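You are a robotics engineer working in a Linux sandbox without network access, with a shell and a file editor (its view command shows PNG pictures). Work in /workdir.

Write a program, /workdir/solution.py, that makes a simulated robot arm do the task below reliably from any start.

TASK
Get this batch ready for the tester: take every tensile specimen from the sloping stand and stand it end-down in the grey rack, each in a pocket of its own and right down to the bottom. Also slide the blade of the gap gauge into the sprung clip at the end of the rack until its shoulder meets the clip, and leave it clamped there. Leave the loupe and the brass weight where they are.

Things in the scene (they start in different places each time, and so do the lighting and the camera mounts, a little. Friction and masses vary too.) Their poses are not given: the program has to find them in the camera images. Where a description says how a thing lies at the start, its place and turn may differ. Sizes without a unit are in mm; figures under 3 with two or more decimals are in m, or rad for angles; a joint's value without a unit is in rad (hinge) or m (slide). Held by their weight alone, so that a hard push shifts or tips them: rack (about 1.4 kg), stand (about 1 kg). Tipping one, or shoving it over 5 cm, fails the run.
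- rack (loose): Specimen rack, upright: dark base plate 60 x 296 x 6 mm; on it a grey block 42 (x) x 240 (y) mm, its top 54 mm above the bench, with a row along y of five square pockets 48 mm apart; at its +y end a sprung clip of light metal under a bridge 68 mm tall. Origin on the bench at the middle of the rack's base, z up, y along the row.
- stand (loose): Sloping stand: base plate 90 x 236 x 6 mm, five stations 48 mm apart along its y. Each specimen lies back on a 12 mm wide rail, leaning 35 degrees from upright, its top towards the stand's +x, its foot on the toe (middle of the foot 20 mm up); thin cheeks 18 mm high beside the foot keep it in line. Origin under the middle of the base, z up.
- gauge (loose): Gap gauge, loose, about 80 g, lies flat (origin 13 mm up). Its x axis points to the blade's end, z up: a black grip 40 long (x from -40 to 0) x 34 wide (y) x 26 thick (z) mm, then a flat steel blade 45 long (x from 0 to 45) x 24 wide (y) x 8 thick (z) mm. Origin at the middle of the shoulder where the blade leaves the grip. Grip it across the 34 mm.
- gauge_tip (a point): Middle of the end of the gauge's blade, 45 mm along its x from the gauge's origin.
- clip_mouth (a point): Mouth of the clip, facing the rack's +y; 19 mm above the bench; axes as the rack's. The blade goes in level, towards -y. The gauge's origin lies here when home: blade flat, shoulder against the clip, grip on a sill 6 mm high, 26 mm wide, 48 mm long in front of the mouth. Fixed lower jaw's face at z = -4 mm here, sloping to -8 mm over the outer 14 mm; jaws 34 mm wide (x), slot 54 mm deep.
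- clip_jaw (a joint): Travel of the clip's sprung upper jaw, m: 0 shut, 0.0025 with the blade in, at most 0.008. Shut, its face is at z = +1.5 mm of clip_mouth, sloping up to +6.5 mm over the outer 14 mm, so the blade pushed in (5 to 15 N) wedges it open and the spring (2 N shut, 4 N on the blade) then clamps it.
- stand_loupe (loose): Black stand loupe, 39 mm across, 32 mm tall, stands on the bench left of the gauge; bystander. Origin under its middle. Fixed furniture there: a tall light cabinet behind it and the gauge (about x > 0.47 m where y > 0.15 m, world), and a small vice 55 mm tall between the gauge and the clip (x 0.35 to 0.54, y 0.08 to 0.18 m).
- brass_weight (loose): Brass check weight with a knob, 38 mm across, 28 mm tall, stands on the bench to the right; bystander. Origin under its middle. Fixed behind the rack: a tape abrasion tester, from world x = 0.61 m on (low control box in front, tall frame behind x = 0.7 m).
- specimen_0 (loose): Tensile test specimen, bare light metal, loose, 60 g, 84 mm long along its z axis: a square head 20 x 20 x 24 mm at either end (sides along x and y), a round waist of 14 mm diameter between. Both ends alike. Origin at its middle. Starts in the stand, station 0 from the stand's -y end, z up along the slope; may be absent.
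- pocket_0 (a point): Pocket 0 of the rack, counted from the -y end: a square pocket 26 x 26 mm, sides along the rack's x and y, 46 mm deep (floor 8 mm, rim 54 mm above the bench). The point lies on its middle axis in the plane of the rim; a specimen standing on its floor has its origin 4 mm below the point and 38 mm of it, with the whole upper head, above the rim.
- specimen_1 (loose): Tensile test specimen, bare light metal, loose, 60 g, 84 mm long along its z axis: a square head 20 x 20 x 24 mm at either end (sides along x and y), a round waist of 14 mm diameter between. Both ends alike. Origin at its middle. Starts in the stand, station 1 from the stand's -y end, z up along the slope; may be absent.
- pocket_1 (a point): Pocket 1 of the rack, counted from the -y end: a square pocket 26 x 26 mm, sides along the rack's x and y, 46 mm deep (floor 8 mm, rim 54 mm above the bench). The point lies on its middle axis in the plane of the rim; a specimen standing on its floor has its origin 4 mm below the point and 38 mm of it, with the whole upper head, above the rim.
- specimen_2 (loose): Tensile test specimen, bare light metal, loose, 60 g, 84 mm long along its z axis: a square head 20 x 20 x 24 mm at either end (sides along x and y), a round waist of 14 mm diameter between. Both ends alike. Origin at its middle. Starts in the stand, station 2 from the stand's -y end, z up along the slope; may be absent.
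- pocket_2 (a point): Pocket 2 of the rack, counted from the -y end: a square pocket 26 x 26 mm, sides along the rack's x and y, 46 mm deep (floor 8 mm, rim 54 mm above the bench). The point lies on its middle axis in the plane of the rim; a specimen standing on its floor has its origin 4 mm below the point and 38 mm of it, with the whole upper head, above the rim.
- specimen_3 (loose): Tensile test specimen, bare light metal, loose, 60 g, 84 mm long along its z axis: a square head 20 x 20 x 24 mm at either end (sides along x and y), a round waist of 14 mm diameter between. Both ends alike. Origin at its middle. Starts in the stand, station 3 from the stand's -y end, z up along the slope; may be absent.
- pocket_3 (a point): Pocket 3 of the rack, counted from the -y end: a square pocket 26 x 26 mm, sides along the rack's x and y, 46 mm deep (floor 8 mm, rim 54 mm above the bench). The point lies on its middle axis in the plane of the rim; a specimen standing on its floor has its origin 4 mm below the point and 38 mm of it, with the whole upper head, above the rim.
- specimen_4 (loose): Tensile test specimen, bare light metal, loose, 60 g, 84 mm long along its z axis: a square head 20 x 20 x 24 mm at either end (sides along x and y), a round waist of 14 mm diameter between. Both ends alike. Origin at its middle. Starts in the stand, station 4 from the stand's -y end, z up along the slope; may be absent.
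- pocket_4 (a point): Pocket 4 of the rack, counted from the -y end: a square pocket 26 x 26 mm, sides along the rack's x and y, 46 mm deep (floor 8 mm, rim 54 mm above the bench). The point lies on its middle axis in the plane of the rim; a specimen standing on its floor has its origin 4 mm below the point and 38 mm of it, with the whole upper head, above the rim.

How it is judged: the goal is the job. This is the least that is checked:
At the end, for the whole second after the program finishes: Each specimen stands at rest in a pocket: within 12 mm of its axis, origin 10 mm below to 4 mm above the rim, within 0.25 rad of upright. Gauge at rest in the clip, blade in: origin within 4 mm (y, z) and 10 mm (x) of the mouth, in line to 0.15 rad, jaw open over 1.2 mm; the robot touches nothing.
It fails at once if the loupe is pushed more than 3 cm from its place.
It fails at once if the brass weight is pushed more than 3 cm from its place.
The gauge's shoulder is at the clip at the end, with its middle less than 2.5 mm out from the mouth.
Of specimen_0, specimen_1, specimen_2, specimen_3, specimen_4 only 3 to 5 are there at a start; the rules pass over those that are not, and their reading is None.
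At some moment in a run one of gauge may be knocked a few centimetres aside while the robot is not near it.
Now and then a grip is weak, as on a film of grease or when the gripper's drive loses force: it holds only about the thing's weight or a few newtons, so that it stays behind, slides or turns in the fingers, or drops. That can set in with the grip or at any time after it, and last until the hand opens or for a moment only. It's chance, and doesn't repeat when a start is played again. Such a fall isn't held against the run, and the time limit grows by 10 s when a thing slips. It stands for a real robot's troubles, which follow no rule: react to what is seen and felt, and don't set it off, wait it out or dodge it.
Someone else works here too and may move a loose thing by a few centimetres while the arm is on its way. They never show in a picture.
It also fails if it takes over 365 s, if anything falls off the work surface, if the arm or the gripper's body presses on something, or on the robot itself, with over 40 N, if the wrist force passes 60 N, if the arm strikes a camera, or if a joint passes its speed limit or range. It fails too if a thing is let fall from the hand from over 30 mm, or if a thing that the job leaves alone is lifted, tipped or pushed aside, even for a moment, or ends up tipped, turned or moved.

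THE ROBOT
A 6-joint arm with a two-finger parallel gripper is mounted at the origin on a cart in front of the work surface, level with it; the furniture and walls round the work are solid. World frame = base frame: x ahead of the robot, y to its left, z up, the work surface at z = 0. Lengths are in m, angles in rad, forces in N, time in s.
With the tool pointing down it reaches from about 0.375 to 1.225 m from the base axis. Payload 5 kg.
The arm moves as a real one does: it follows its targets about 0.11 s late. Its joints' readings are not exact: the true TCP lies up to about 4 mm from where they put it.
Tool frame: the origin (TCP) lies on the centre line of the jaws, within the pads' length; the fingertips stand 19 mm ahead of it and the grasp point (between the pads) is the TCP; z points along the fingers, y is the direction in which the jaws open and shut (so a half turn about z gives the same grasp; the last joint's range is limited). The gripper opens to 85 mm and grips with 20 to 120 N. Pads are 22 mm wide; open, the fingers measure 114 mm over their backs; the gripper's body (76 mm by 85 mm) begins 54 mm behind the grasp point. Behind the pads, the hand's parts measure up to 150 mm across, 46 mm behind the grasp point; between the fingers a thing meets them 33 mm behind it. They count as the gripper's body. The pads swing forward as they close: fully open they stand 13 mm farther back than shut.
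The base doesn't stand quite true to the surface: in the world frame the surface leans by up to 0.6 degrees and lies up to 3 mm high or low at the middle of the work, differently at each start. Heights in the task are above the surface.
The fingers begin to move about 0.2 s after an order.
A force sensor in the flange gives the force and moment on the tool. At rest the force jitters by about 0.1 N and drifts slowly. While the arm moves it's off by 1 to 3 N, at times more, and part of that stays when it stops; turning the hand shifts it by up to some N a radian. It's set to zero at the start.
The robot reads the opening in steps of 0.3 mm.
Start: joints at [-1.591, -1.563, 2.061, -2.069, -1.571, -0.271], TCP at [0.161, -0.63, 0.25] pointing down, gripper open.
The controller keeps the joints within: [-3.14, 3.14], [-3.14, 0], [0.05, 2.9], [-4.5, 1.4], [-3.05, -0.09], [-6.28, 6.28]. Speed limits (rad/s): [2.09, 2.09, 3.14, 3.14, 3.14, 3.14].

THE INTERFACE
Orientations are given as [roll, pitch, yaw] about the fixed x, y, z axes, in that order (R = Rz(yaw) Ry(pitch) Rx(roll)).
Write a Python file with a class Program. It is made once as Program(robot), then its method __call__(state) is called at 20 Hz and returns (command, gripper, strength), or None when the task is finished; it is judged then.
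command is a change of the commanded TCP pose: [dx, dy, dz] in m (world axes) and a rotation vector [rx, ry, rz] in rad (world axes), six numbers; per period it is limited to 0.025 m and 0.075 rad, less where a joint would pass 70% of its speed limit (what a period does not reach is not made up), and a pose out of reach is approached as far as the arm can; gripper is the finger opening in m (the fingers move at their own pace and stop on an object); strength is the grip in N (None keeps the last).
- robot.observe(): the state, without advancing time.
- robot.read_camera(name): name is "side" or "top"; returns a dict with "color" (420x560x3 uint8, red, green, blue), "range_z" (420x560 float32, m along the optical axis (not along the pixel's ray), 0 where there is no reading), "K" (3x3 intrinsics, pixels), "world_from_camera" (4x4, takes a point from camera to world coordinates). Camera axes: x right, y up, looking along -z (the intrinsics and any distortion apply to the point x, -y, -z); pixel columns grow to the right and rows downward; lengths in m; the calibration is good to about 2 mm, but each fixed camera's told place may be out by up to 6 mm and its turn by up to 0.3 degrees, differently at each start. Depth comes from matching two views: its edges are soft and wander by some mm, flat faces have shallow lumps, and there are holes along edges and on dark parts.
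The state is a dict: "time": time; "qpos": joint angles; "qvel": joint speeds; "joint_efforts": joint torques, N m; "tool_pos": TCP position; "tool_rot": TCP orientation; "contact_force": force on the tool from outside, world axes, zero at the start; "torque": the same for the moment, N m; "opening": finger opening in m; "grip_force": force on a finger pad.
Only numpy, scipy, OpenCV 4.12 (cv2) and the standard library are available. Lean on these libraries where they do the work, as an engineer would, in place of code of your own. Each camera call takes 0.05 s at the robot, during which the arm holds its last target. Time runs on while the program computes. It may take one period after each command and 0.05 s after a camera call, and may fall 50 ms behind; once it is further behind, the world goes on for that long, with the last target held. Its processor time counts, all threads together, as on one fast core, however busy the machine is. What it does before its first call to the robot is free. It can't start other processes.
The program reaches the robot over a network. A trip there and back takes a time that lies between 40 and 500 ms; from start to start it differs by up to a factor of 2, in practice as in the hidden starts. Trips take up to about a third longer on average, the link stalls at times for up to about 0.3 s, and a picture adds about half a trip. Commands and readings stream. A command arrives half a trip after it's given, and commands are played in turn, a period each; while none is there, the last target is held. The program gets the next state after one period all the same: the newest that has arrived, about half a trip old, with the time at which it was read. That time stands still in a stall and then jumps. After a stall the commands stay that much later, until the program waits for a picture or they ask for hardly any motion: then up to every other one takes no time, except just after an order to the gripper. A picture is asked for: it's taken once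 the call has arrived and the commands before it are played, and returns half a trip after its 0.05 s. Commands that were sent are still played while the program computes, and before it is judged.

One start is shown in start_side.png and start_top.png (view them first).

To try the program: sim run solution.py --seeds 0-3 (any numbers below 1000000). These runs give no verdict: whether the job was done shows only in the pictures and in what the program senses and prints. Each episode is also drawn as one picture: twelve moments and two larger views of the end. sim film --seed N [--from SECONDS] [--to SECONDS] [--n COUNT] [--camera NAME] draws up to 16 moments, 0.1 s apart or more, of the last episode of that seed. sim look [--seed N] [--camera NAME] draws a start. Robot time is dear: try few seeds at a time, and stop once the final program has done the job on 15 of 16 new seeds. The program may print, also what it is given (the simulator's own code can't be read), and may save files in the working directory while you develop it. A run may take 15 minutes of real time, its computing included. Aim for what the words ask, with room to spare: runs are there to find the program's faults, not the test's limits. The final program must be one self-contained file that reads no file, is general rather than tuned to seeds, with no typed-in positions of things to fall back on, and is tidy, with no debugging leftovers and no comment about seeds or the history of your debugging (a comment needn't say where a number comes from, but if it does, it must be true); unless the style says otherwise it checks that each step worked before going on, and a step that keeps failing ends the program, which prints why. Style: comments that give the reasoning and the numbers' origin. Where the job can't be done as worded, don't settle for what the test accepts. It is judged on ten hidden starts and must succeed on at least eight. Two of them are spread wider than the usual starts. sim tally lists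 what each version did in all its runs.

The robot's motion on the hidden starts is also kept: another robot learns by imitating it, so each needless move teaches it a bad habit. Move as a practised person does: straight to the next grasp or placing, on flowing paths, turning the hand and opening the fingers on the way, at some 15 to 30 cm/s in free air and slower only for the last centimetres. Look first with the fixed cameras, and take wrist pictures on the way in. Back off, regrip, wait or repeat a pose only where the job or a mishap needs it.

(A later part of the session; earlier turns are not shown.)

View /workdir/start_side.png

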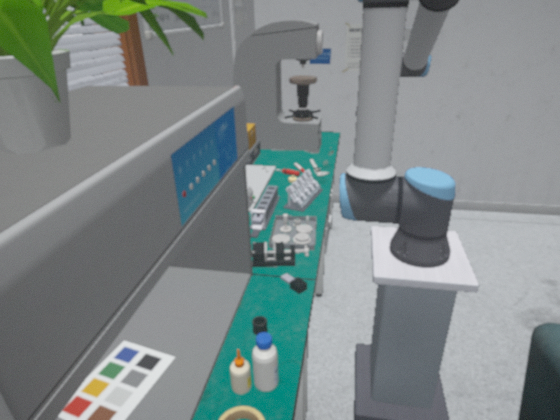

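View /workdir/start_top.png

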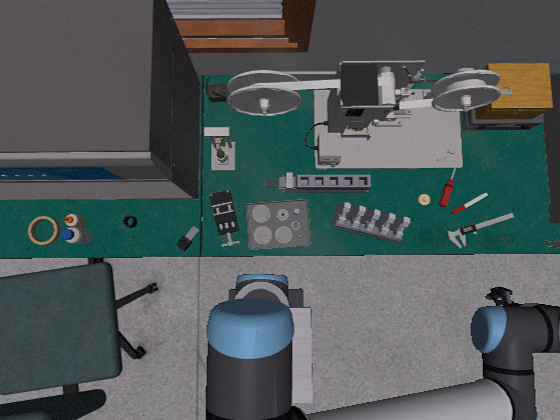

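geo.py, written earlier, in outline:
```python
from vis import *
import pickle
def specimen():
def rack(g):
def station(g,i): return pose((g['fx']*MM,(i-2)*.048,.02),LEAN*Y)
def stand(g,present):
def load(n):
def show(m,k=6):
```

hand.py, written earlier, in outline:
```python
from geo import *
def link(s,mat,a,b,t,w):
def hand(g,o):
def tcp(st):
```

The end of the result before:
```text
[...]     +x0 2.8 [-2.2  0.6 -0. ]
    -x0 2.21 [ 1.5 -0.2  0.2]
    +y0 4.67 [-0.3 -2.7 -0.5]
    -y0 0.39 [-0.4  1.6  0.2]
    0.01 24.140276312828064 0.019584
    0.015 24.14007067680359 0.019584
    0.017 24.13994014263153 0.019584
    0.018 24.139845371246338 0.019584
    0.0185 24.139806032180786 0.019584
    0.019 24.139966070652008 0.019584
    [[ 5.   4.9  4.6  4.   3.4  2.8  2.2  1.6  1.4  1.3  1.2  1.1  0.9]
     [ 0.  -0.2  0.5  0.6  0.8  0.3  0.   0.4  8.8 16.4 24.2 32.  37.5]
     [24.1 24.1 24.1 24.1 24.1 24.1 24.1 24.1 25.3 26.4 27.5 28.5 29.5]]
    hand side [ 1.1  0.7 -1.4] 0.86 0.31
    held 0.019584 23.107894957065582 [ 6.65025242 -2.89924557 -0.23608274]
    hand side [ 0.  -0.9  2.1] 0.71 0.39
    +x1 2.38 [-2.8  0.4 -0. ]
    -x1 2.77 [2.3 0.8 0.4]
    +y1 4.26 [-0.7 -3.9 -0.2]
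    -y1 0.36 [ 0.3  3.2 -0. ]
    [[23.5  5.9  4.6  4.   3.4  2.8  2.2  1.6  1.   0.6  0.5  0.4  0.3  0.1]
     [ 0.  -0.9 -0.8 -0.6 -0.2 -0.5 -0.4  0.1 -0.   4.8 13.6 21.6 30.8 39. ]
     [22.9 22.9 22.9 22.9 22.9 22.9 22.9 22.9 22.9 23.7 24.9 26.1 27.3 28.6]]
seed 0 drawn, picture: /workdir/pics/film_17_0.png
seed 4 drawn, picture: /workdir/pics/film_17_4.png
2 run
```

```bash
cd /workdir; ls logs; cat src/[a-d]*.py > lib.py; cat >> lib.py <<'E'
import pickle,sys,time
from geo import sheet
np.set_printoptions(linewidth=200,suppress=True,precision=1)
def pic(r):
    p=Picture(r[1],r[2]);p.T=r[3];return p
def show(m,k=4):
    seen=m.picture.color[m.drawing.window];p=m.paint+(1-m.alpha)[...,None]*m.behind
    e=np.full_like(seen,128);e[m.used]+=2*m.error
    return cv2.resize(np.clip(np.hstack([seen*1.3,p*1.3,e]),0,255).astype(np.uint8)[...,::-1],None,fx=k,fy=k,interpolation=cv2.INTER_NEAREST)
E
cat > a1.py <<'E'
from lib import *
ims=[]
for f in (1,2):
    L,P=pickle.load(open('logs/e%d.pkl'%f,'rb'))
    for r in P[2:]:
        p=Picture(r[1],r[2]);st=r[4];T=pose(st['tool_pos'],Rotation.from_euler('xyz',st['tool_rot']).as_rotvec());h=hand_shape(round(st['opening'],3))
        fr=p.across(T);m=refine(p,h,T,fr);ray=T[:3,3]-p.T[:3,3];ray/=norm(ray)
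        m2=refine(p,h,m.T,np.r_[fr,[np.r_[0,0,0,ray]]],(0,0))
        print(f,r[0],r[1],T[:3,3]*1000,(m.T-T)[:3,3]*1000,(m2.T-T)[:3,3]*1000,'rot %.2f'%np.degrees(turn_between(T,m2.T)@ray),'%.2f'%m.misfit,st['qvel']*100, '%.1f'%(depth_gap(p,h,m.T)*1000))
        if f==1: ims.append(show(m,5 if r[1]=='side' else 3))
sheet(ims)
E
python3 a1.py
```

View /workdir/top.png

```text
e0.pkl
e1.pkl
e2.pkl
1 go top [ 483.3 -472.9  119.6] [ 0.4 -3.2  1.2] [ 0.2 -3.1  1.1] rot 0.05 0.44 [ 0.   0.  -0.1  0.2 -0.  -0. ] -135.3
1 go side [ 483.3 -472.9  119.7] [ -3.1   3.2 -10.1] [-3.6  2.9 -9.3] rot -0.72 0.29 [ 0.  -0.  -0.  -0.   0.1 -0. ] 5.7
1 carry side [ 549.1 -367.9  150.6] [-2.   2.2 -7.2] [-2.3  2.2 -7.2] rot -0.18 0.17 [ 0.   0.   0.  -0.1  0.  -0. ] 3.4
1 go side [ 483.  -421.   121.8] [-1.6  3.3 -9.4] [-2.3  3.1 -9.1] rot -0.41 0.37 [ 0.1  0.1 -0.1  0.5 -0.3  0.2] 4.9
1 carry side [ 559.5 -224.6  150.1] [-2.1  2.  -6.2] [-2.6  1.9 -6.2] rot -0.46 0.32 [ 0.   0.   0.1 -0.3  0.  -0. ] 2.6
2 go top [ 440.  -454.9  122. ] [-7.7  2.7 -1.6] [-7.9  2.7 -1.7] rot -0.09 0.49 [-0.   0.1  0.   0.2 -0.  -0.1] -134.7
2 go side [ 440.  -454.9  122. ] [ 1.8  1.8 -4.2] [ 2.8  1.9 -4.3] rot 0.70 0.38 [-0.1 -0.1  0.   0.1 -0.   0. ] 12.3
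2 carry side [ 557.1 -334.8  152. ] [ 1.7  0.7 -1. ] [ 1.2  0.6 -0.9] rot -0.36 0.18 [ 0.   0.  -0.  -0.2 -0.1  0.1] 9.8
2 go side [ 454.7 -409.4  124.4] [ 2.6  1.7 -3.5] [ 1.9  1.4 -3.1] rot -0.50 0.33 [-0.  -0.1 -0.   0.5 -0.2  0.2] 12.0
2 carry side [ 566.2 -191.2  150.3] [ 2.   0.6 -0.3] [ 0.8  0.3 -0.4] rot -0.98 0.39 [-0.  -0.   0.  -0.1  0.   0. ] 8.9
```

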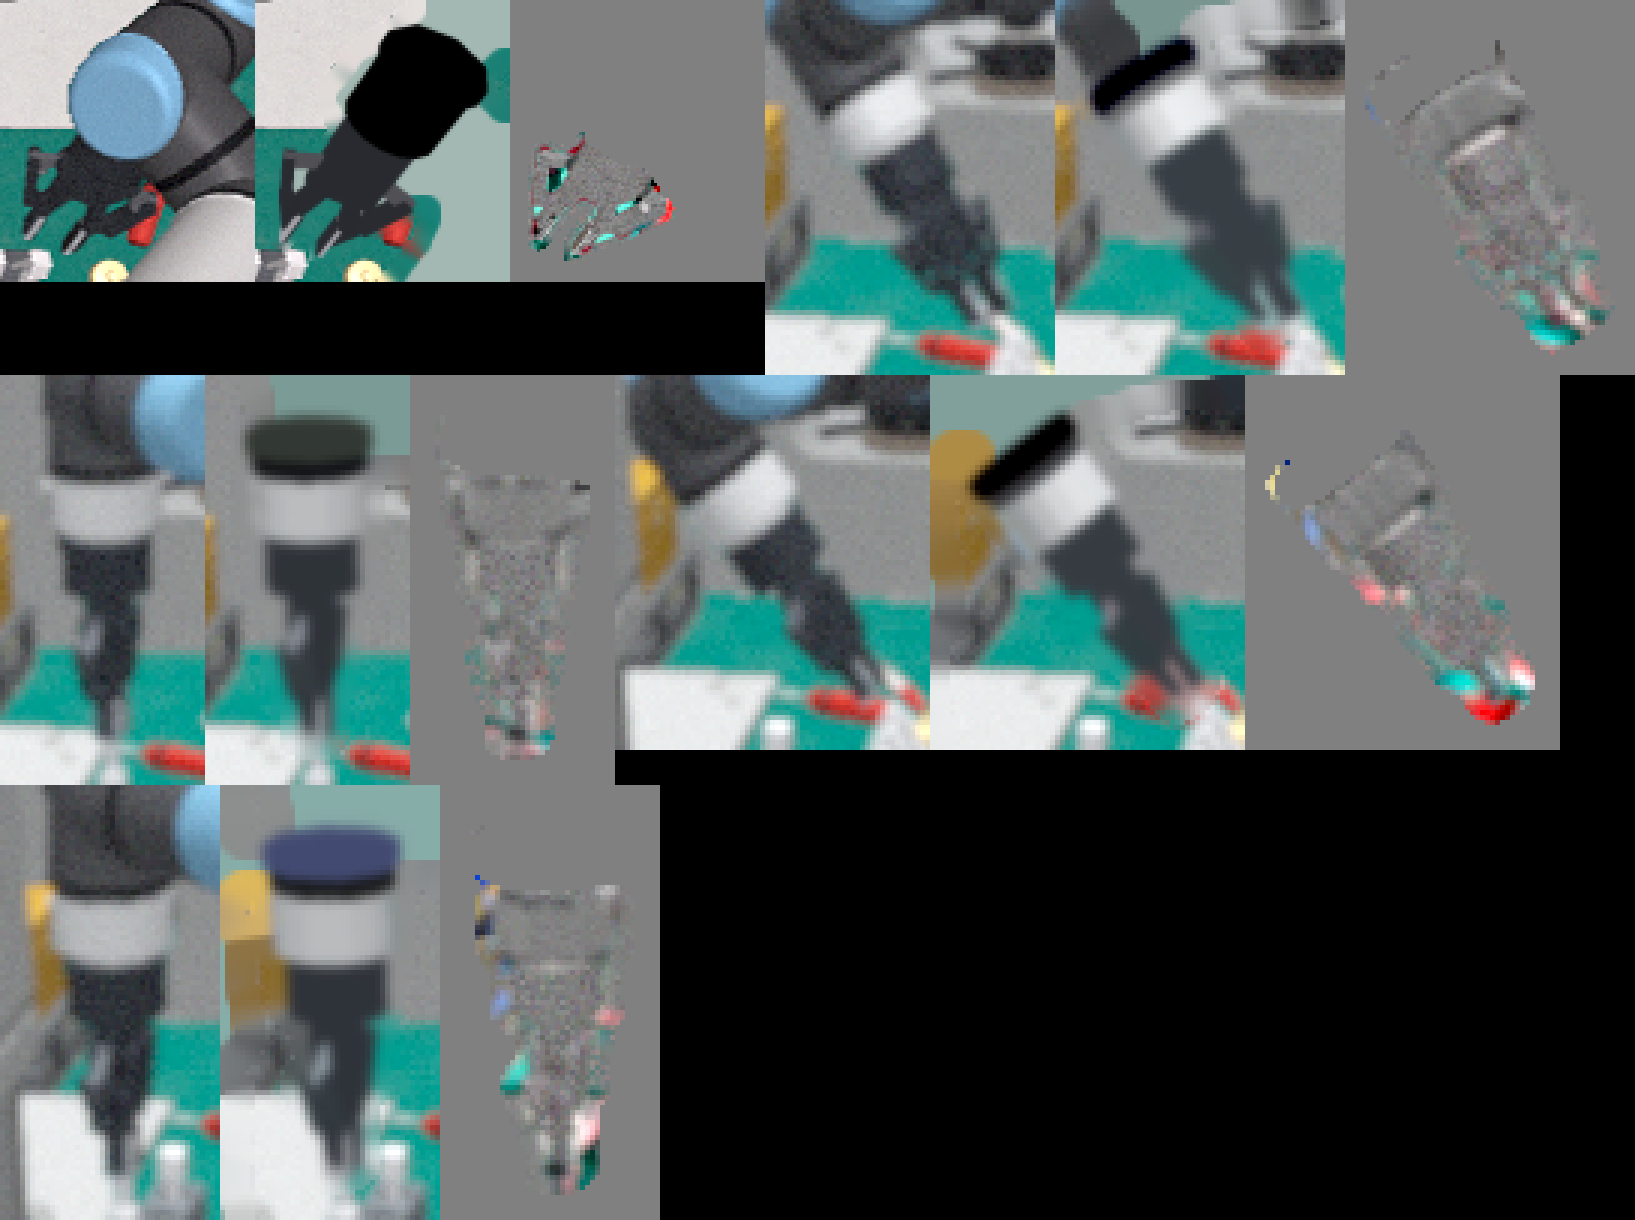

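```bash
cd /workdir; cat > h3.py <<'E'
from lib import *
from multiprocessing import Pool
HG=dict(r2=38.,z2=-153.,wz=-158.,w2=-204.,wr=44.5,cr=36.2,cz=-109.5,bx=11.3,by=33.3,bz=-57.3,pb=40.,pt=6.1,tip=19.,ky=24.5,kz=-51.2,fz=-18.,fy=5.6,ft=6.4,fw=4.5,sy=8.7,sz=-44.,st=7.5,sw=9.7,ct=5.4,cw=11.,dz=-87.5,dt=7.2,dw=3.4,ar=44.5)
def hand(g,opening):
    y = opening / 2 / MM
    angle, tip = finger_swing(opening)
    knuckle = (y + g['ky'], tip + g['kz'])
    elbow = (30.6 + 31.7 * np.sin(angle + .99), g['dz'] + 31.7 * np.cos(angle + .99))
    finger = Shape().box("black", (-11, 11), (y, y + 1.6), (tip - g['pb'], tip+g['tip']-19), matt=True)
    finger.box("pad", (-11, 11), (y + 1.6, y + g['pt']), (tip - g['pb'], tip+g['tip']-19), matt=True)
    finger.link("black", (y + g['fy'], tip + g['fz']), knuckle, g['ft'], g['fw'])
    finger.link("black", (13.2, -73), (y + g['sy'], tip + g['sz']), g['st'], g['sw'])
    finger.link("coupler", elbow, knuckle, g['ct'], g['cw']).link("driver", (30.6, g['dz']), elbow, g['dt'], g['dw'])
    hand = Shape().add(finger).add(finger, pose(turn=np.pi * Z))
    hand.box("black", (-g['bx'], g['bx']), (-g['by'], g['by']), (g['cz'], g['bz']), matt=True)
    hand.rod("black", g['cr'], (g['z2'], g['cz']), sides=16, matt=True).rod("ring", g['r2'], (g['wz'], g['z2']), sides=16).rod("ring", g['wr'], (g['w2'], g['wz']), sides=16)
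    return hand.rod("wrist", g['ar'], (-240, g['w2']), sides=16, matt=True).rod(UNKNOWN, 45, (-250, -240), matt=True)
S=[]
def tc(st): return pose(st['tool_pos'],Rotation.from_euler('xyz',st['tool_rot']).as_rotvec())
for n in range(5):
    A,L=pickle.load(open('data/h%d.pkl'%n,'rb'))
    for c in('top','side'):
        for s in A[1:] if n else [A[i] for i in(1,2,3,4,5,6,9)]:
            if c=='top' and s['R'].apply(Z)[2]<-.9: continue
            S.append(('h%d'%n,Picture(c,s[c]),tc(s['state']),round(s['state']['opening'],3)))
for f in (1,2):
    for r in pickle.load(open('logs/e%d.pkl'%f,'rb'))[1][2:]: S.append(('e%d'%f,Picture(r[1],r[2]),tc(r[4]),round(r[4]['opening'],3)))
Drawing.FINE=6
def cost(a):
    g,Ts=a;c=0;H={o:hand(g,o) for o in {s[3] for s in S}}
    for s,T in zip(S,Ts):
        m=Match(s[1],H[s[3]],T);c+=(m.misfit-.25)*len(m.weight)
    return c
def fit(a):
    g,i,T,b=a;s=S[i];return refine(s[1],hand(g,s[3]),T,s[1].across(T),b).T
def tie(Ts):
    out=list(Ts)
    for k in {(s[0],s[1].name) for s in S}:
        I=[i for i,s in enumerate(S) if (s[0],s[1].name)==k];A=[];b=[]
        for i in I:
            D=S[i][1].across(S[i][2])[:,:3];c=apply(S[i][2],[0,0,-.1]);A.append(np.c_[D,np.cross(c-MIDDLE,D)]);b.append(D@(Ts[i]-S[i][2])[:3,3])
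        x=np.linalg.lstsq(np.vstack(A+[np.diag([.1]*3+[.25]*3)]),np.concatenate(b+[np.zeros(6)]),rcond=None)[0]
        for i,a in zip(I,A): out[i]=moved(S[i][2],(a@x)@S[i][1].across(S[i][2])[:,:3])
    return out
if __name__=='__main__':
  with Pool(4) as P:
    Tf=P.map(fit,[(HG,i,s[2],(2,1,0)) for i,s in enumerate(S)])
    for st in (2,1.5,1.5,1,1,.7,.7):
        Ts=tie(Tf)
        for k in HG:
            ds=np.array([-1.5,-.5,.5,1.5])*st;c=P.map(cost,[({**HG,k:HG[k]+d},Ts) for d in ds]);p=np.polyfit(ds,c,2)
            HG[k]+=float(np.clip(-p[1]/2/p[0],-1.5*st,1.5*st) if p[0]>0 else ds[np.argmin(c)])
        Tf=P.map(fit,[(HG,i,T,(0,0)) for i,T in enumerate(Ts)])
        print(round(min(c)),{k:round(v,1) for k,v in HG.items()},flush=True)
  Ts=tie(Tf);ims=[];pickle.dump(HG,open('HG2.pkl','wb'))
  for s,T,U in zip(S,Tf,Ts):
    m=Match(s[1],hand(HG,s[3]),T);print(s[0],s[1].name,s[2][:3,3]*1000,'%.2f'%s[2][2,2],(T-s[2])[:3,3]*1000,(T-U)[:3,3]*1000,'%.2f'%m.misfit)
    if s[0]=='e1': ims.append(show(m,5 if s[1].name=='side' else 3))
  sheet(ims)
E
export OMP_NUM_THREADS=1; time python3 h3.py
```

View /workdir/top.png

```text
5723 {'r2': 35.0, 'z2': -152.9, 'wz': -160.1, 'w2': -203.1, 'wr': 45.8, 'cr': 35.9, 'cz': -109.3, 'bx': 11.5, 'by': 36.3, 'bz': -56.3, 'pb': 39.5, 'pt': 5.4, 'tip': 16.0, 'ky': 23.4, 'kz': -51.5, 'fz': -15.0, 'fy': 4.9, 'ft': 6.3, 'fw': 4.3, 'sy': 8.6, 'sz': -43.8, 'st': 8.1, 'sw': 9.1, 'ct': 5.4, 'cw': 10.7, 'dz': -86.6, 'dt': 7.6, 'dw': 3.8, 'ar': 43.0}
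4972 {'r2': 33.7, 'z2': -152.8, 'wz': -161.6, 'w2': -203.0, 'wr': 45.8, 'cr': 35.7, 'cz': -109.9, 'bx': 9.8, 'by': 36.8, 'bz': -55.5, 'pb': 39.3, 'pt': 5.5, 'tip': 13.9, 'ky': 23.2, 'kz': -51.6, 'fz': -12.8, 'fy': 4.5, 'ft': 5.8, 'fw': 4.7, 'sy': 9.0, 'sz': -43.3, 'st': 8.3, 'sw': 8.6, 'ct': 6.1, 'cw': 10.1, 'dz': -86.8, 'dt': 7.6, 'dw': 4.1, 'ar': 43.2}
4764 {'r2': 32.3, 'z2': -152.7, 'wz': -161.9, 'w2': -203.3, 'wr': 45.6, 'cr': 35.6, 'cz': -110.2, 'bx': 9.2, 'by': 37.7, 'bz': -55.4, 'pb': 39.4, 'pt': 5.6, 'tip': 13.4, 'ky': 22.9, 'kz': -51.7, 'fz': -12.0, 'fy': 4.3, 'ft': 5.2, 'fw': 4.9, 'sy': 9.3, 'sz': -42.8, 'st': 8.4, 'sw': 8.3, 'ct': 6.4, 'cw': 9.9, 'dz': -87.2, 'dt': 7.6, 'dw': 4.3, 'ar': 43.2}
4604 {'r2': 31.2, 'z2': -152.7, 'wz': -162.0, 'w2': -203.5, 'wr': 45.3, 'cr': 35.6, 'cz': -110.3, 'bx': 8.8, 'by': 37.9, 'bz': -55.3, 'pb': 39.5, 'pt': 5.9, 'tip': 13.0, 'ky': 22.8, 'kz': -51.9, 'fz': -10.5, 'fy': 3.7, 'ft': 4.8, 'fw': 5.3, 'sy': 9.6, 'sz': -42.3, 'st': 8.3, 'sw': 8.2, 'ct': 6.6, 'cw': 9.7, 'dz': -87.5, 'dt': 8.1, 'dw': 4.3, 'ar': 43.5}
4586 {'r2': 30.4, 'z2': -152.7, 'wz': -162.1, 'w2': -203.7, 'wr': 45.4, 'cr': 35.5, 'cz': -110.5, 'bx': 8.6, 'by': 38.1, 'bz': -55.5, 'pb': 39.6, 'pt': 6.0, 'tip': 12.7, 'ky': 22.6, 'kz': -52.2, 'fz': -10.2, 'fy': 3.7, 'ft': 4.5, 'fw': 5.4, 'sy': 9.6, 'sz': -42.2, 'st': 8.2, 'sw': 8.1, 'ct': 6.7, 'cw': 9.6, 'dz': -87.5, 'dt': 8.0, 'dw': 4.2, 'ar': 43.6}
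4509 {'r2': 29.9, 'z2': -152.8, 'wz': -162.3, 'w2': -203.8, 'wr': 45.1, 'cr': 35.5, 'cz': -110.9, 'bx': 8.5, 'by': 38.2, 'bz': -55.6, 'pb': 39.8, 'pt': 6.1, 'tip': 12.7, 'ky': 22.6, 'kz': -52.3, 'fz': -10.4, 'fy': 3.8, 'ft': 4.4, 'fw': 5.5, 'sy': 9.8, 'sz': -41.7, 'st': 8.2, 'sw': 8.0, 'ct': 6.7, 'cw': 9.5, 'dz': -87.8, 'dt': 8.9, 'dw': 4.3, 'ar': 43.6}
4564 {'r2': 29.6, 'z2': -152.9, 'wz': -162.4, 'w2': -204.0, 'wr': 45.0, 'cr': 35.5, 'cz': -110.9, 'bx': 8.5, 'by': 38.2, 'bz': -55.9, 'pb': 40.0, 'pt': 6.0, 'tip': 12.6, 'ky': 22.7, 'kz': -52.4, 'fz': -10.7, 'fy': 3.9, 'ft': 4.3, 'fw': 5.5, 'sy': 9.9, 'sz': -41.6, 'st': 8.2, 'sw': 7.9, 'ct': 6.9, 'cw': 9.3, 'dz': -87.9, 'dt': 8.6, 'dw': 4.1, 'ar': 43.6}
h0 top [ 470. -330.  130.] -0.82 [-0.2 -2.5  0.6] [-0.9  0.1 -0.1] 0.41
h0 top [ 470. -160.  130.] -0.82 [ 2.1 -2.8  0.6] [ 0.9 -0.1  0.1] 0.34
h0 side [ 470. -330.  130.] -0.82 [-2.   3.2 -9. ] [-0.1  0.2 -0.5] 0.30
h0 side [ 460. -250.  130.] -0.96 [-1.8  3.  -8. ] [-0.1 -0.1  0.3] 0.22
h0 side [ 430. -250.  130.] -1.00 [-1.7  3.2 -8.4] [-0.1  0.  -0. ] 0.32
h0 side [ 470. -160.  130.] -0.82 [-1.5  3.2 -7.9] [ 0. -0.  0.] 0.29
h0 side [ 550. -220.  140.] -1.00 [-2.1  2.9 -8.2] [-0.2 -0.1  0.1] 0.25
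h0 side [ 550. -100.  140.] -1.00 [-1.6  3.2 -8. ] [ 0.1  0.1 -0.2] 0.33
h0 side [380. 280.  80.] -1.00 [ 0.1  4.1 -5.7] [ 0.3 -0.   0.1] 0.34
h1 top [ 440. -500.  150.] -0.82 [-1.8 -6.9  2.4] [ 0.2  0.1 -0. ] 0.46
h1 top [ 470. -440.  125.] -0.82 [-2.1 -7.3  2.1] [-0.1 -0.3  0.1] 0.43
h1 top [ 470. -280.  125.] -0.82 [-2.1 -7.1  1.1] [-0.2  0.1 -0. ] 0.60
h1 side [ 440. -500.  150.] -0.82 [-3.3 -2.9  7.4] [-0.6 -0.2  0.3] 0.26
h1 side [ 470. -440.  125.] -0.82 [-2.2 -2.9  7. ] [0.3 0.  0.1] 0.28
h1 side [ 470. -280.  125.] -0.82 [-1.8 -2.9  6.3] [ 0.4  0.1 -0.1] 0.28
h1 side [ 550. -220.  140.] -1.00 [-2.1 -3.   6.1] [-0.1  0.  -0.2] 0.26
h2 top [ 440. -500.  150.] -0.82 [-6.9  5.8 -2.9] [-0.1  0.4 -0.2] 0.47
h2 top [ 470. -440.  125.] -0.82 [-7.   5.  -2.5] [-0.2 -0.2  0. ] 0.48
h2 top [ 470. -280.  125.] -0.82 [-6.3  4.6 -1.7] [ 0.3 -0.2  0.1] 0.47
h2 side [ 440. -500.  150.] -0.82 [-4.5 -0.6  0.3] [-0.4  0.1 -0.4] 0.27
h2 side [ 470. -440.  125.] -0.82 [-3.8 -0.9  1. ] [ 0.1 -0.1  0.2] 0.24
h2 side [ 470. -280.  125.] -0.82 [-3.6 -0.9  1. ] [ 0.  -0.   0.1] 0.27
h2 side [ 550. -220.  140.] -1.00 [-3.2 -1.1  1.1] [ 0.2 -0.   0.1] 0.26
h3 top [ 440. -500.  150.] -0.82 [ 1.3 -0.9  0.5] [-0.1  0.3 -0.1] 0.44
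h3 top [ 470. -440.  125.] -0.82 [ 1.1 -1.5  0.6] [-0.3 -0.2  0. ] 0.50
h3 top [ 470. -280.  125.] -0.82 [ 2.1 -1.7  0.6] [ 0.4 -0.1  0.1] 0.44
h3 side [ 440. -500.  150.] -0.82 [ 6.5  4.  -9.4] [-0.1  0.2 -0.5] 0.39
h3 side [ 470. -440.  125.] -0.82 [ 6.5  4.1 -8.5] [-0.   0.  -0.1] 0.31
h3 side [ 470. -280.  125.] -0.82 [ 6.6  4.2 -7.8] [ 0.  0. -0.] 0.42
h3 side [ 550. -220.  140.] -1.00 [ 6.6  4.3 -6.9] [ 0.2 -0.2  0.5] 0.34
h4 top [ 440. -500.  150.] -0.82 [-9.1  3.9 -2.4] [-0.2  0.5 -0.2] 0.42
h4 top [ 470. -440.  125.] -0.82 [-9.1  2.8 -2. ] [-0.4 -0.3  0. ] 0.37
h4 top [ 470. -280.  125.] -0.82 [-7.8  2.3 -1.4] [ 0.6 -0.2  0.1] 0.37
h4 side [ 440. -500.  150.] -0.82 [ 1.8  1.6 -3.9] [-0.2  0.1 -0.4] 0.24
h4 side [ 470. -440.  125.] -0.82 [ 2.2  1.5 -3.1] [ 0.2 -0.   0.1] 0.23
h4 side [ 470. -280.  125.] -0.82 [ 2.2  1.4 -2.7] [0.2 0.  0. ] 0.31
h4 side [ 550. -220.  140.] -1.00 [ 1.5  1.3 -2.2] [-0.2 -0.2  0.3] 0.20
e1 top [ 483.3 -472.9  119.6] -0.82 [-1.  -2.4  0.7] [-0. -0.  0.] 0.37
e1 side [ 483.3 -472.9  119.7] -0.82 [-2.9  3.2 -9.9] [-0.5  0.1 -0.5] 0.22
e1 side [ 549.1 -367.9  150.6] -1.00 [-2.3  2.8 -8.8] [ 0.  -0.1  0.3] 0.14
e1 side [ 483.  -421.   121.8] -0.82 [-2.   3.2 -9.3] [ 0.4  0.1 -0.1] 0.29
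e1 side [ 559.5 -224.6  150.1] -1.00 [-2.2  2.9 -8.4] [ 0.  -0.1  0.3] 0.27
e2 top [ 440.  -454.9  122. ] -0.82 [-8.9  3.5 -2. ] [-0.1  0.  -0. ] 0.43
e2 side [ 440.  -454.9  122. ] -0.82 [ 2.2  1.5 -3.4] [ 0.   0.1 -0.1] 0.33
e2 side [ 557.1 -334.8  152. ] -1.00 [ 1.1  1.4 -3. ] [-0.5 -0.1 -0.1] 0.16
e2 side [ 454.7 -409.4  124.4] -0.81 [ 2.6  1.6 -3.3] [ 0.5  0.1 -0.2] 0.27
e2 side [ 566.2 -191.2  150.3] -1.00 [ 1.5  1.2 -2.1] [ 0.  -0.1  0.4] 0.28

real	1m0.156s
user	3m23.096s
sys	0m21.022s
```

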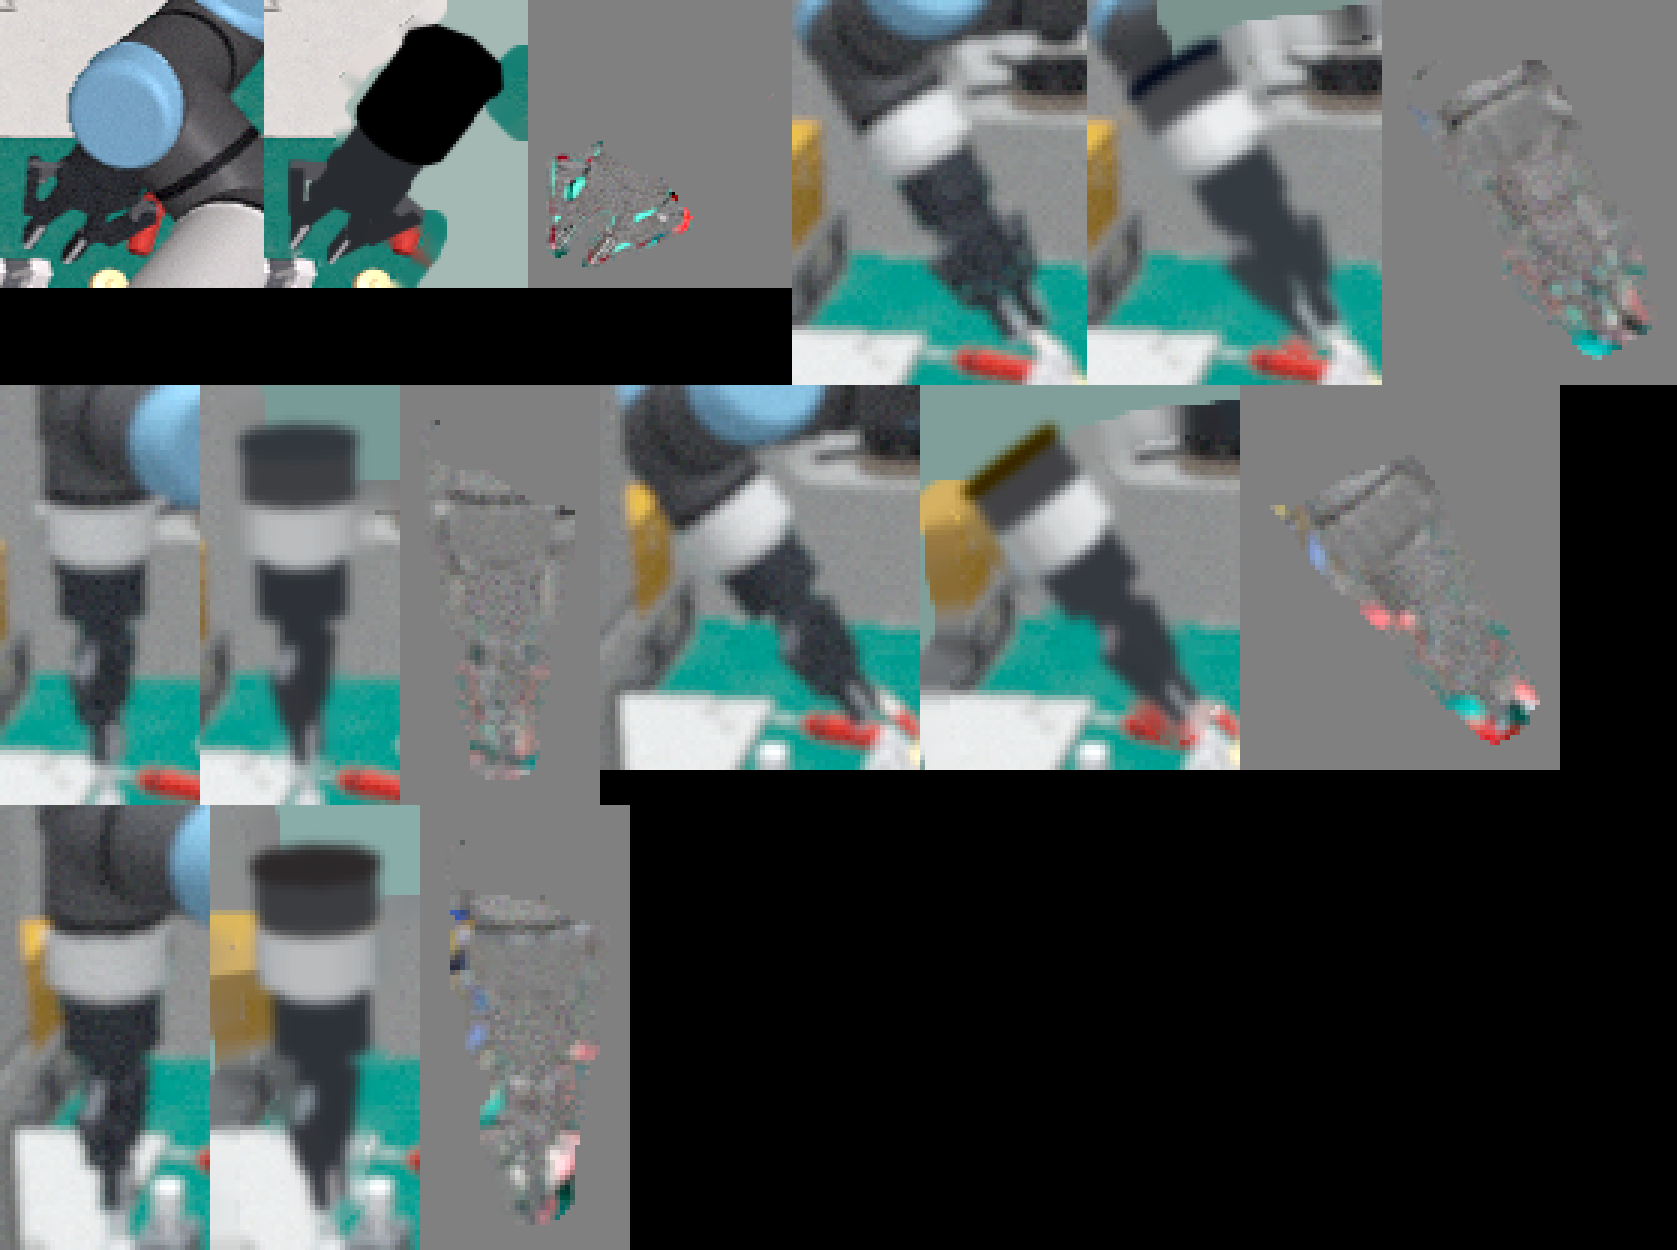

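```bash
cd /workdir; cat > a2.py <<'E'
from lib import *
from h3 import hand,tc
HG=pickle.load(open('HG2.pkl','rb'))
RACK,STAND=empty_rack(),empty_stand()
def loaded(base,slots,full):
    s=Shape().add(base)
    for i in full: s.add(SPECIMEN,slots[i])
    return s
fr=Finder(RACK,np.arange(-.6,.61,.04));fs=Finder(loaded(STAND,STATIONS,range(5)),np.arange(-.6,.61,.05))
for e in (0,2,4):
  for f in (0,1,2):
    L,P=pickle.load(open('logs/e%d.pkl'%f,'rb'))
    top,side=Picture('top',P[0][2]),Picture('side',P[1][2])
    level,l2=top.levelling(),side.levelling();top.T=level@top.T;side.T=l2@side.T
    sd=Alignment(l2,(.006,.006,.002),(.002,.002,.004))
    base=Alignment(pose(MIDDLE,(turn_between(np.eye(4),level)+turn_between(np.eye(4),l2))/2)@pose(-MIDDLE),(.006,.006,.003),(.002,.002,.003))
    M=top.bench_map();R=refine(top,RACK,fr.find(M)[0],ON_BENCH).T;S=refine(top,loaded(STAND,STATIONS,range(5)),fs.find(M)[0],ON_BENCH,(2,1)).T
    full=[i for i in range(5) if depth_gap(top,HEAD,S@STATIONS[i])<.02];sh=loaded(STAND,STATIONS,full);S=refine(top,sh,S,ON_BENCH,(0,)).T
    for h,T in((sh,S),(RACK,R)):
        F=side.across(T);m=refine(side,h,T,F);side.T=sd.update(T[:3,3],F,(T-m.T)[:3,3])@side.T
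    ev=sorted([(r[4]['time'],0,r) for r in P[2:]]+[(s['time'],1,(t,s)) for t,s,c in L],key=lambda x:x[:2]);k=-1;last='';done=set();res={};inn=[]
    for t,kind,r in ev:
        if kind==0:
            if r[1]=='top' and r[0]!='go': continue
            p=Picture(r[1],r[2],level if r[1]=='top' else sd.T);T=base.T@tc(r[4]);F=p.across(T)
            m=refine(p,Shape().add(hand(HG,round(r[4]['opening'],3)),pose(e*MM*Z)),T,F);base.update(T[:3,3],F,(m.T-T)[:3,3]);inn.append((m.T-T)[:3,3]*1000);continue
        tag,s=r;T=base.T@tc(s)
        if tag!=last:
            f0=s['contact_force'];t0=t
            if last=='close':
                k+=1;held=inverse(T)@S@STATIONS[full[k]];res['grasp%d'%k]=held[:3,3]*1000;held[1,3]=0
        last=tag
        if t-t0<.35: f0=s['contact_force'];continue
        if tag[:2] in('+x','-x','+y','-y') or tag in('push','floor0','rim'):
            d={'+x':X,'-x':-X,'+y':Y,'-y':-Y}.get(tag[:2],-Z)
            if (tag,k) not in done and (s['contact_force']-f0)@-d>(1.3 if d[2]==0 else 3):
                done.add((tag,k));q=apply(inverse(R@POCKETS[3*k])@T@held,[0,0,-.042])+.042*Z
                res[tag[:2]+str(k)]=round(float(q@abs(d)*1000),1) if tag!='rim' else round(float(T[2,3]-.054-.019)*1000,1)
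    print(e,f,res);print('   ',*inn)
E
python3 a2.py
```

```text
Traceback (most recent call last):
  File "/workdir/a2.py", line 33, in <module>
    if t-t0<.35: f0=s['contact_force'];continue
         ^^
NameError: name 't0' is not defined. Did you mean: 'tc'?
```

```bash
cd /workdir; sed -i "s/last='';done/last='?';done/" a2.py; python3 a2.py
```

```text
0 0 {'grasp0': array([ 0.8,  0.8, 32.7]), '+x0': 1.7, '-x0': -3.7, '+y0': 3.8, '-y0': -1.3, 'fl0': 1.4, 'grasp1': array([ 0.2,  0.7, 31.7]), 'ri1': -1.5}
    [-8.4  3.  -2.1] [ 2.3  0.9 -1.7] [ 0.7 -0.5  1.5] [ 3.2  0.5 -0.1] [-0.2 -0.4  0.7] [ 0.2 -0.1  0.3]
0 1 {'grasp0': array([ 0.6,  1. , 32.2]), '+x0': 2.5, '-x0': -2.5, '+y0': 4.7, '-y0': -0.1, 'pu0': 0.3, 'grasp1': array([ 0.3,  0.8, 31.6]), '+x1': 1.1, '-x1': -3.8, '+y1': 4.4, '-y1': -0.4, 'pu1': -0.6}
    [-1.  -1.9  0.5] [ 1.4  1.3 -3.1] [ 1.2 -0.1  1. ] [ 0.8  0.2 -0.2] [ 0.3 -0.1  0.5]
0 2 {'grasp0': array([ 1.2,  1.2, 32.7]), '+x0': 3.2, '-x0': -1.8, '+y0': 6.1, '-y0': 1.0, 'pu0': 0.0, 'grasp1': array([ 0.6,  1. , 31.9]), '+x1': 2.0, '-x1': -3.1, '+y1': 5.9, '-y1': 1.3, 'pu1': -0.3}
    [-8.8  3.3 -2. ] [ 2.8  1.2 -2.4] [ 0.1 -0.1  0.4] [ 1.5  0.2 -0.1] [-0.3 -0.4  0.7]
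2 0 {'grasp0': array([ 0.8,  0.3, 34.6]), '+x0': 2.1, '-x0': -3.2, '+y0': 3.2, '-y0': -1.9, 'fl0': 1.2, 'grasp1': array([ 0.3,  0.1, 33.6]), 'ri1': 0.2}
    [-7.2  2.2 -1.7] [ 2.3  0.5 -0.5] [-0.2 -0.7  1.8] [ 3.9  0.7 -0.4] [-0.8 -0.6  0.9] [-0.1 -0.2  0.3]
2 1 {'grasp0': array([ 0.6,  0.5, 34.1]), '+x0': 3.0, '-x0': -2.0, '+y0': 4.1, '-y0': -0.7, 'pu0': 0.1, 'grasp1': array([ 0.3,  0.2, 33.5]), '+x1': 1.7, '-x1': -3.2, '+y1': 3.7, '-y1': -1.0, 'pu1': -0.8}
    [ 0.2 -2.7  1. ] [ 1.4  0.9 -1.9] [ 0.2 -0.4  1.2] [ 1.5  0.4 -0.4] [-0.4 -0.4  0.7]
2 2 {'grasp0': array([ 1.2,  0.8, 34.7]), '+x0': 3.8, '-x0': -1.2, '+y0': 5.3, '-y0': 0.3, 'pu0': -0.2, 'grasp1': array([ 0.6,  0.4, 33.8]), '+x1': 2.6, '-x1': -2.5, '+y1': 5.1, '-y1': 0.5, 'pu1': -0.4}
    [-7.7  2.3 -1.6] [ 2.8  0.7 -1.1] [-0.8 -0.4  0.5] [ 2.1  0.4 -0.3] [-0.8 -0.6  1. ]
4 0 {'grasp0': array([ 0.8, -0.1, 36.6]), '+x0': 2.5, '-x0': -2.8, '+y0': 2.6, '-y0': -2.5, 'fl0': 0.9, 'grasp1': array([ 0.4, -0.5, 35.3]), 'ri1': 1.8}
    [-6.   1.4 -1.2] [2.3 0.  0.8] [-1.1 -1.   2. ] [ 4.6  0.9 -0.6] [-1.4 -0.8  1. ] [-0.3 -0.3  0.4]
4 1 {'grasp0': array([ 0.6,  0.1, 36.1]), '+x0': 3.5, '-x0': -1.4, '+y0': 3.6, '-y0': -1.2, 'pu0': -0.1, 'grasp1': array([ 0.4, -0.4, 35.4]), '+x1': 2.3, '-x1': -2.7, '+y1': 3.1, '-y1': -1.6, 'pu1': -0.9}
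    [ 1.5 -3.5  1.5] [ 1.4  0.4 -0.6] [-0.8 -0.6  1.3] [ 2.3  0.6 -0.7] [-1.  -0.6  0.9]
4 2 {'grasp0': array([ 1.2,  0.2, 36.6]), '+x0': 4.3, '-x0': -0.7, '+y0': 4.6, '-y0': -0.5, 'pu0': -0.5, 'grasp1': array([ 0.6, -0.3, 35.7]), '+x1': 3.1, '-x1': -2.1, '+y1': 4.3, '-y1': -0.3, 'pu1': -0.7}
    [-6.6  1.3 -1.1] [2.8 0.3 0.1] [-1.6 -0.6  0.7] [ 2.9  0.6 -0.5] [-1.4 -0.8  1.1]
```

```bash
cd /workdir; python3 - <<'E'
s=open('a2.py').read()
s=s.replace("for e in (0,2,4):","G0=dict(HG)\nfor e in (2,4,6):\n  HG=dict(G0)\n  for k in 'z2 wz w2 cz'.split(): HG[k]+=1.8\n  for k in 'tip kz fz sz dz bz'.split(): HG[k]+=e\n  HG['pb']-=e").replace(",pose(e*MM*Z))",")")
open('a2.py','w').write(s)
E
python3 a2.py
```

```text
2 0 {'grasp0': array([ 0.7,  0.3, 34.4]), '+x0': 2.0, '-x0': -3.3, '+y0': 3.1, '-y0': -2.0, 'fl0': 1.1, 'grasp1': array([ 0.2,  0. , 33.3]), 'ri1': -0.0}
    [-7.2  2.2 -1.7] [ 2.2  0.5 -0.6] [-0.1 -0.7  1.7] [ 3.9  0.7 -0.4] [-0.8 -0.6  0.9] [-0.  -0.2  0.4]
2 1 {'grasp0': array([ 0.6,  0.5, 34. ]), '+x0': 3.0, '-x0': -2.0, '+y0': 4.1, '-y0': -0.7, 'pu0': 0.1, 'grasp1': array([ 0.3,  0.2, 33.3]), '+x1': 1.6, '-x1': -3.3, '+y1': 3.7, '-y1': -1.0, 'pu1': -0.8}
    [ 0.2 -2.7  1. ] [ 1.3  0.9 -2. ] [ 0.3 -0.4  1.2] [ 1.5  0.4 -0.5] [-0.3 -0.3  0.6]
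2 2 {'grasp0': array([ 1.2,  0.7, 34.5]), '+x0': 3.7, '-x0': -1.3, '+y0': 5.3, '-y0': 0.3, 'pu0': -0.3, 'grasp1': array([ 0.6,  0.3, 33.6]), '+x1': 2.5, '-x1': -2.6, '+y1': 5.0, '-y1': 0.5, 'pu1': -0.4}
    [-7.8  2.3 -1.6] [ 2.7  0.8 -1.2] [-0.7 -0.3  0.5] [ 2.1  0.4 -0.3] [-0.7 -0.6  1. ]
4 0 {'grasp0': array([ 0.2, -0.7, 34.7]), '+x0': 1.7, '-x0': -3.6, '+y0': 2.1, '-y0': -3.0, 'fl0': 0.7, 'grasp1': array([-0.1, -1.1, 33.5]), 'ri1': -0.2}
    [-6.   1.4 -1.2] [ 1.3  0.5 -0.9] [-0.5 -0.8  1.7] [ 3.9  0.6 -0.2] [-0.9 -0.5  0.8] [-0.2 -0.1  0.2]
4 1 {'grasp0': array([ 0.1, -0.5, 34.3]), '+x0': 2.9, '-x0': -2.1, '+y0': 3.0, '-y0': -1.8, 'pu0': -0.3, 'grasp1': array([-0. , -0.9, 33.5]), '+x1': 1.6, '-x1': -3.3, '+y1': 2.7, '-y1': -2.1, 'pu1': -1.0}
    [ 1.3 -3.5  1.5] [ 0.3  0.8 -2.1] [-0.  -0.4  1.1] [ 1.5  0.4 -0.5] [-0.4 -0.4  0.6]
4 2 {'grasp0': array([ 0.4, -0.4, 34.8]), '+x0': 3.4, '-x0': -1.6, '+y0': 4.1, '-y0': -1.0, 'pu0': -0.7, 'grasp1': array([-0. , -0.9, 33.8]), '+x1': 2.1, '-x1': -3.0, '+y1': 3.8, '-y1': -0.7, 'pu1': -0.9}
    [-6.7  1.3 -1.1] [ 2.   0.8 -1.6] [-1.  -0.4  0.6] [ 2.   0.4 -0.4] [-1.  -0.6  0.8]
6 0 {'grasp0': array([-0.4, -1.7, 34.9]), '+x0': 1.4, '-x0': -4.0, '+y0': 1.0, '-y0': -4.1, 'fl0': 0.4, 'grasp1': array([-0.4, -2.1, 33.6]), 'ri1': -0.5}
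    [-4.8  0.6 -0.8] [ 0.3  0.5 -1.1] [-0.9 -0.9  1.7] [ 3.9  0.6 -0.2] [-0.9 -0.4  0.6] [-0.2 -0.1  0.1]
6 1 {'grasp0': array([-0.4, -1.6, 34.6]), '+x0': 2.8, '-x0': -2.2, '+y0': 2.0, '-y0': -2.9, 'pu0': -0.6, 'grasp1': array([-0.4, -2. , 33.7]), '+x1': 1.5, '-x1': -3.4, '+y1': 1.6, '-y1': -3.2, 'pu1': -1.3}
    [ 2.6 -4.4  2. ] [-0.8  0.7 -2.4] [-0.4 -0.5  1.1] [ 1.6  0.4 -0.4] [-0.7 -0.4  0.6]
6 2 {'grasp0': array([-0.4, -1.5, 35. ]), '+x0': 3.1, '-x0': -1.9, '+y0': 2.9, '-y0': -2.2, 'pu0': -0.9, 'grasp1': array([-0.6, -2. , 34.1]), '+x1': 2.0, '-x1': -3.2, '+y1': 2.5, '-y1': -2.0, 'pu1': -1.0}
    [-5.6  0.3 -0.7] [ 1.1  0.8 -1.9] [-1.2 -0.6  0.9] [ 1.9  0.4 -0.5] [-1.2 -0.7  1.1]
```

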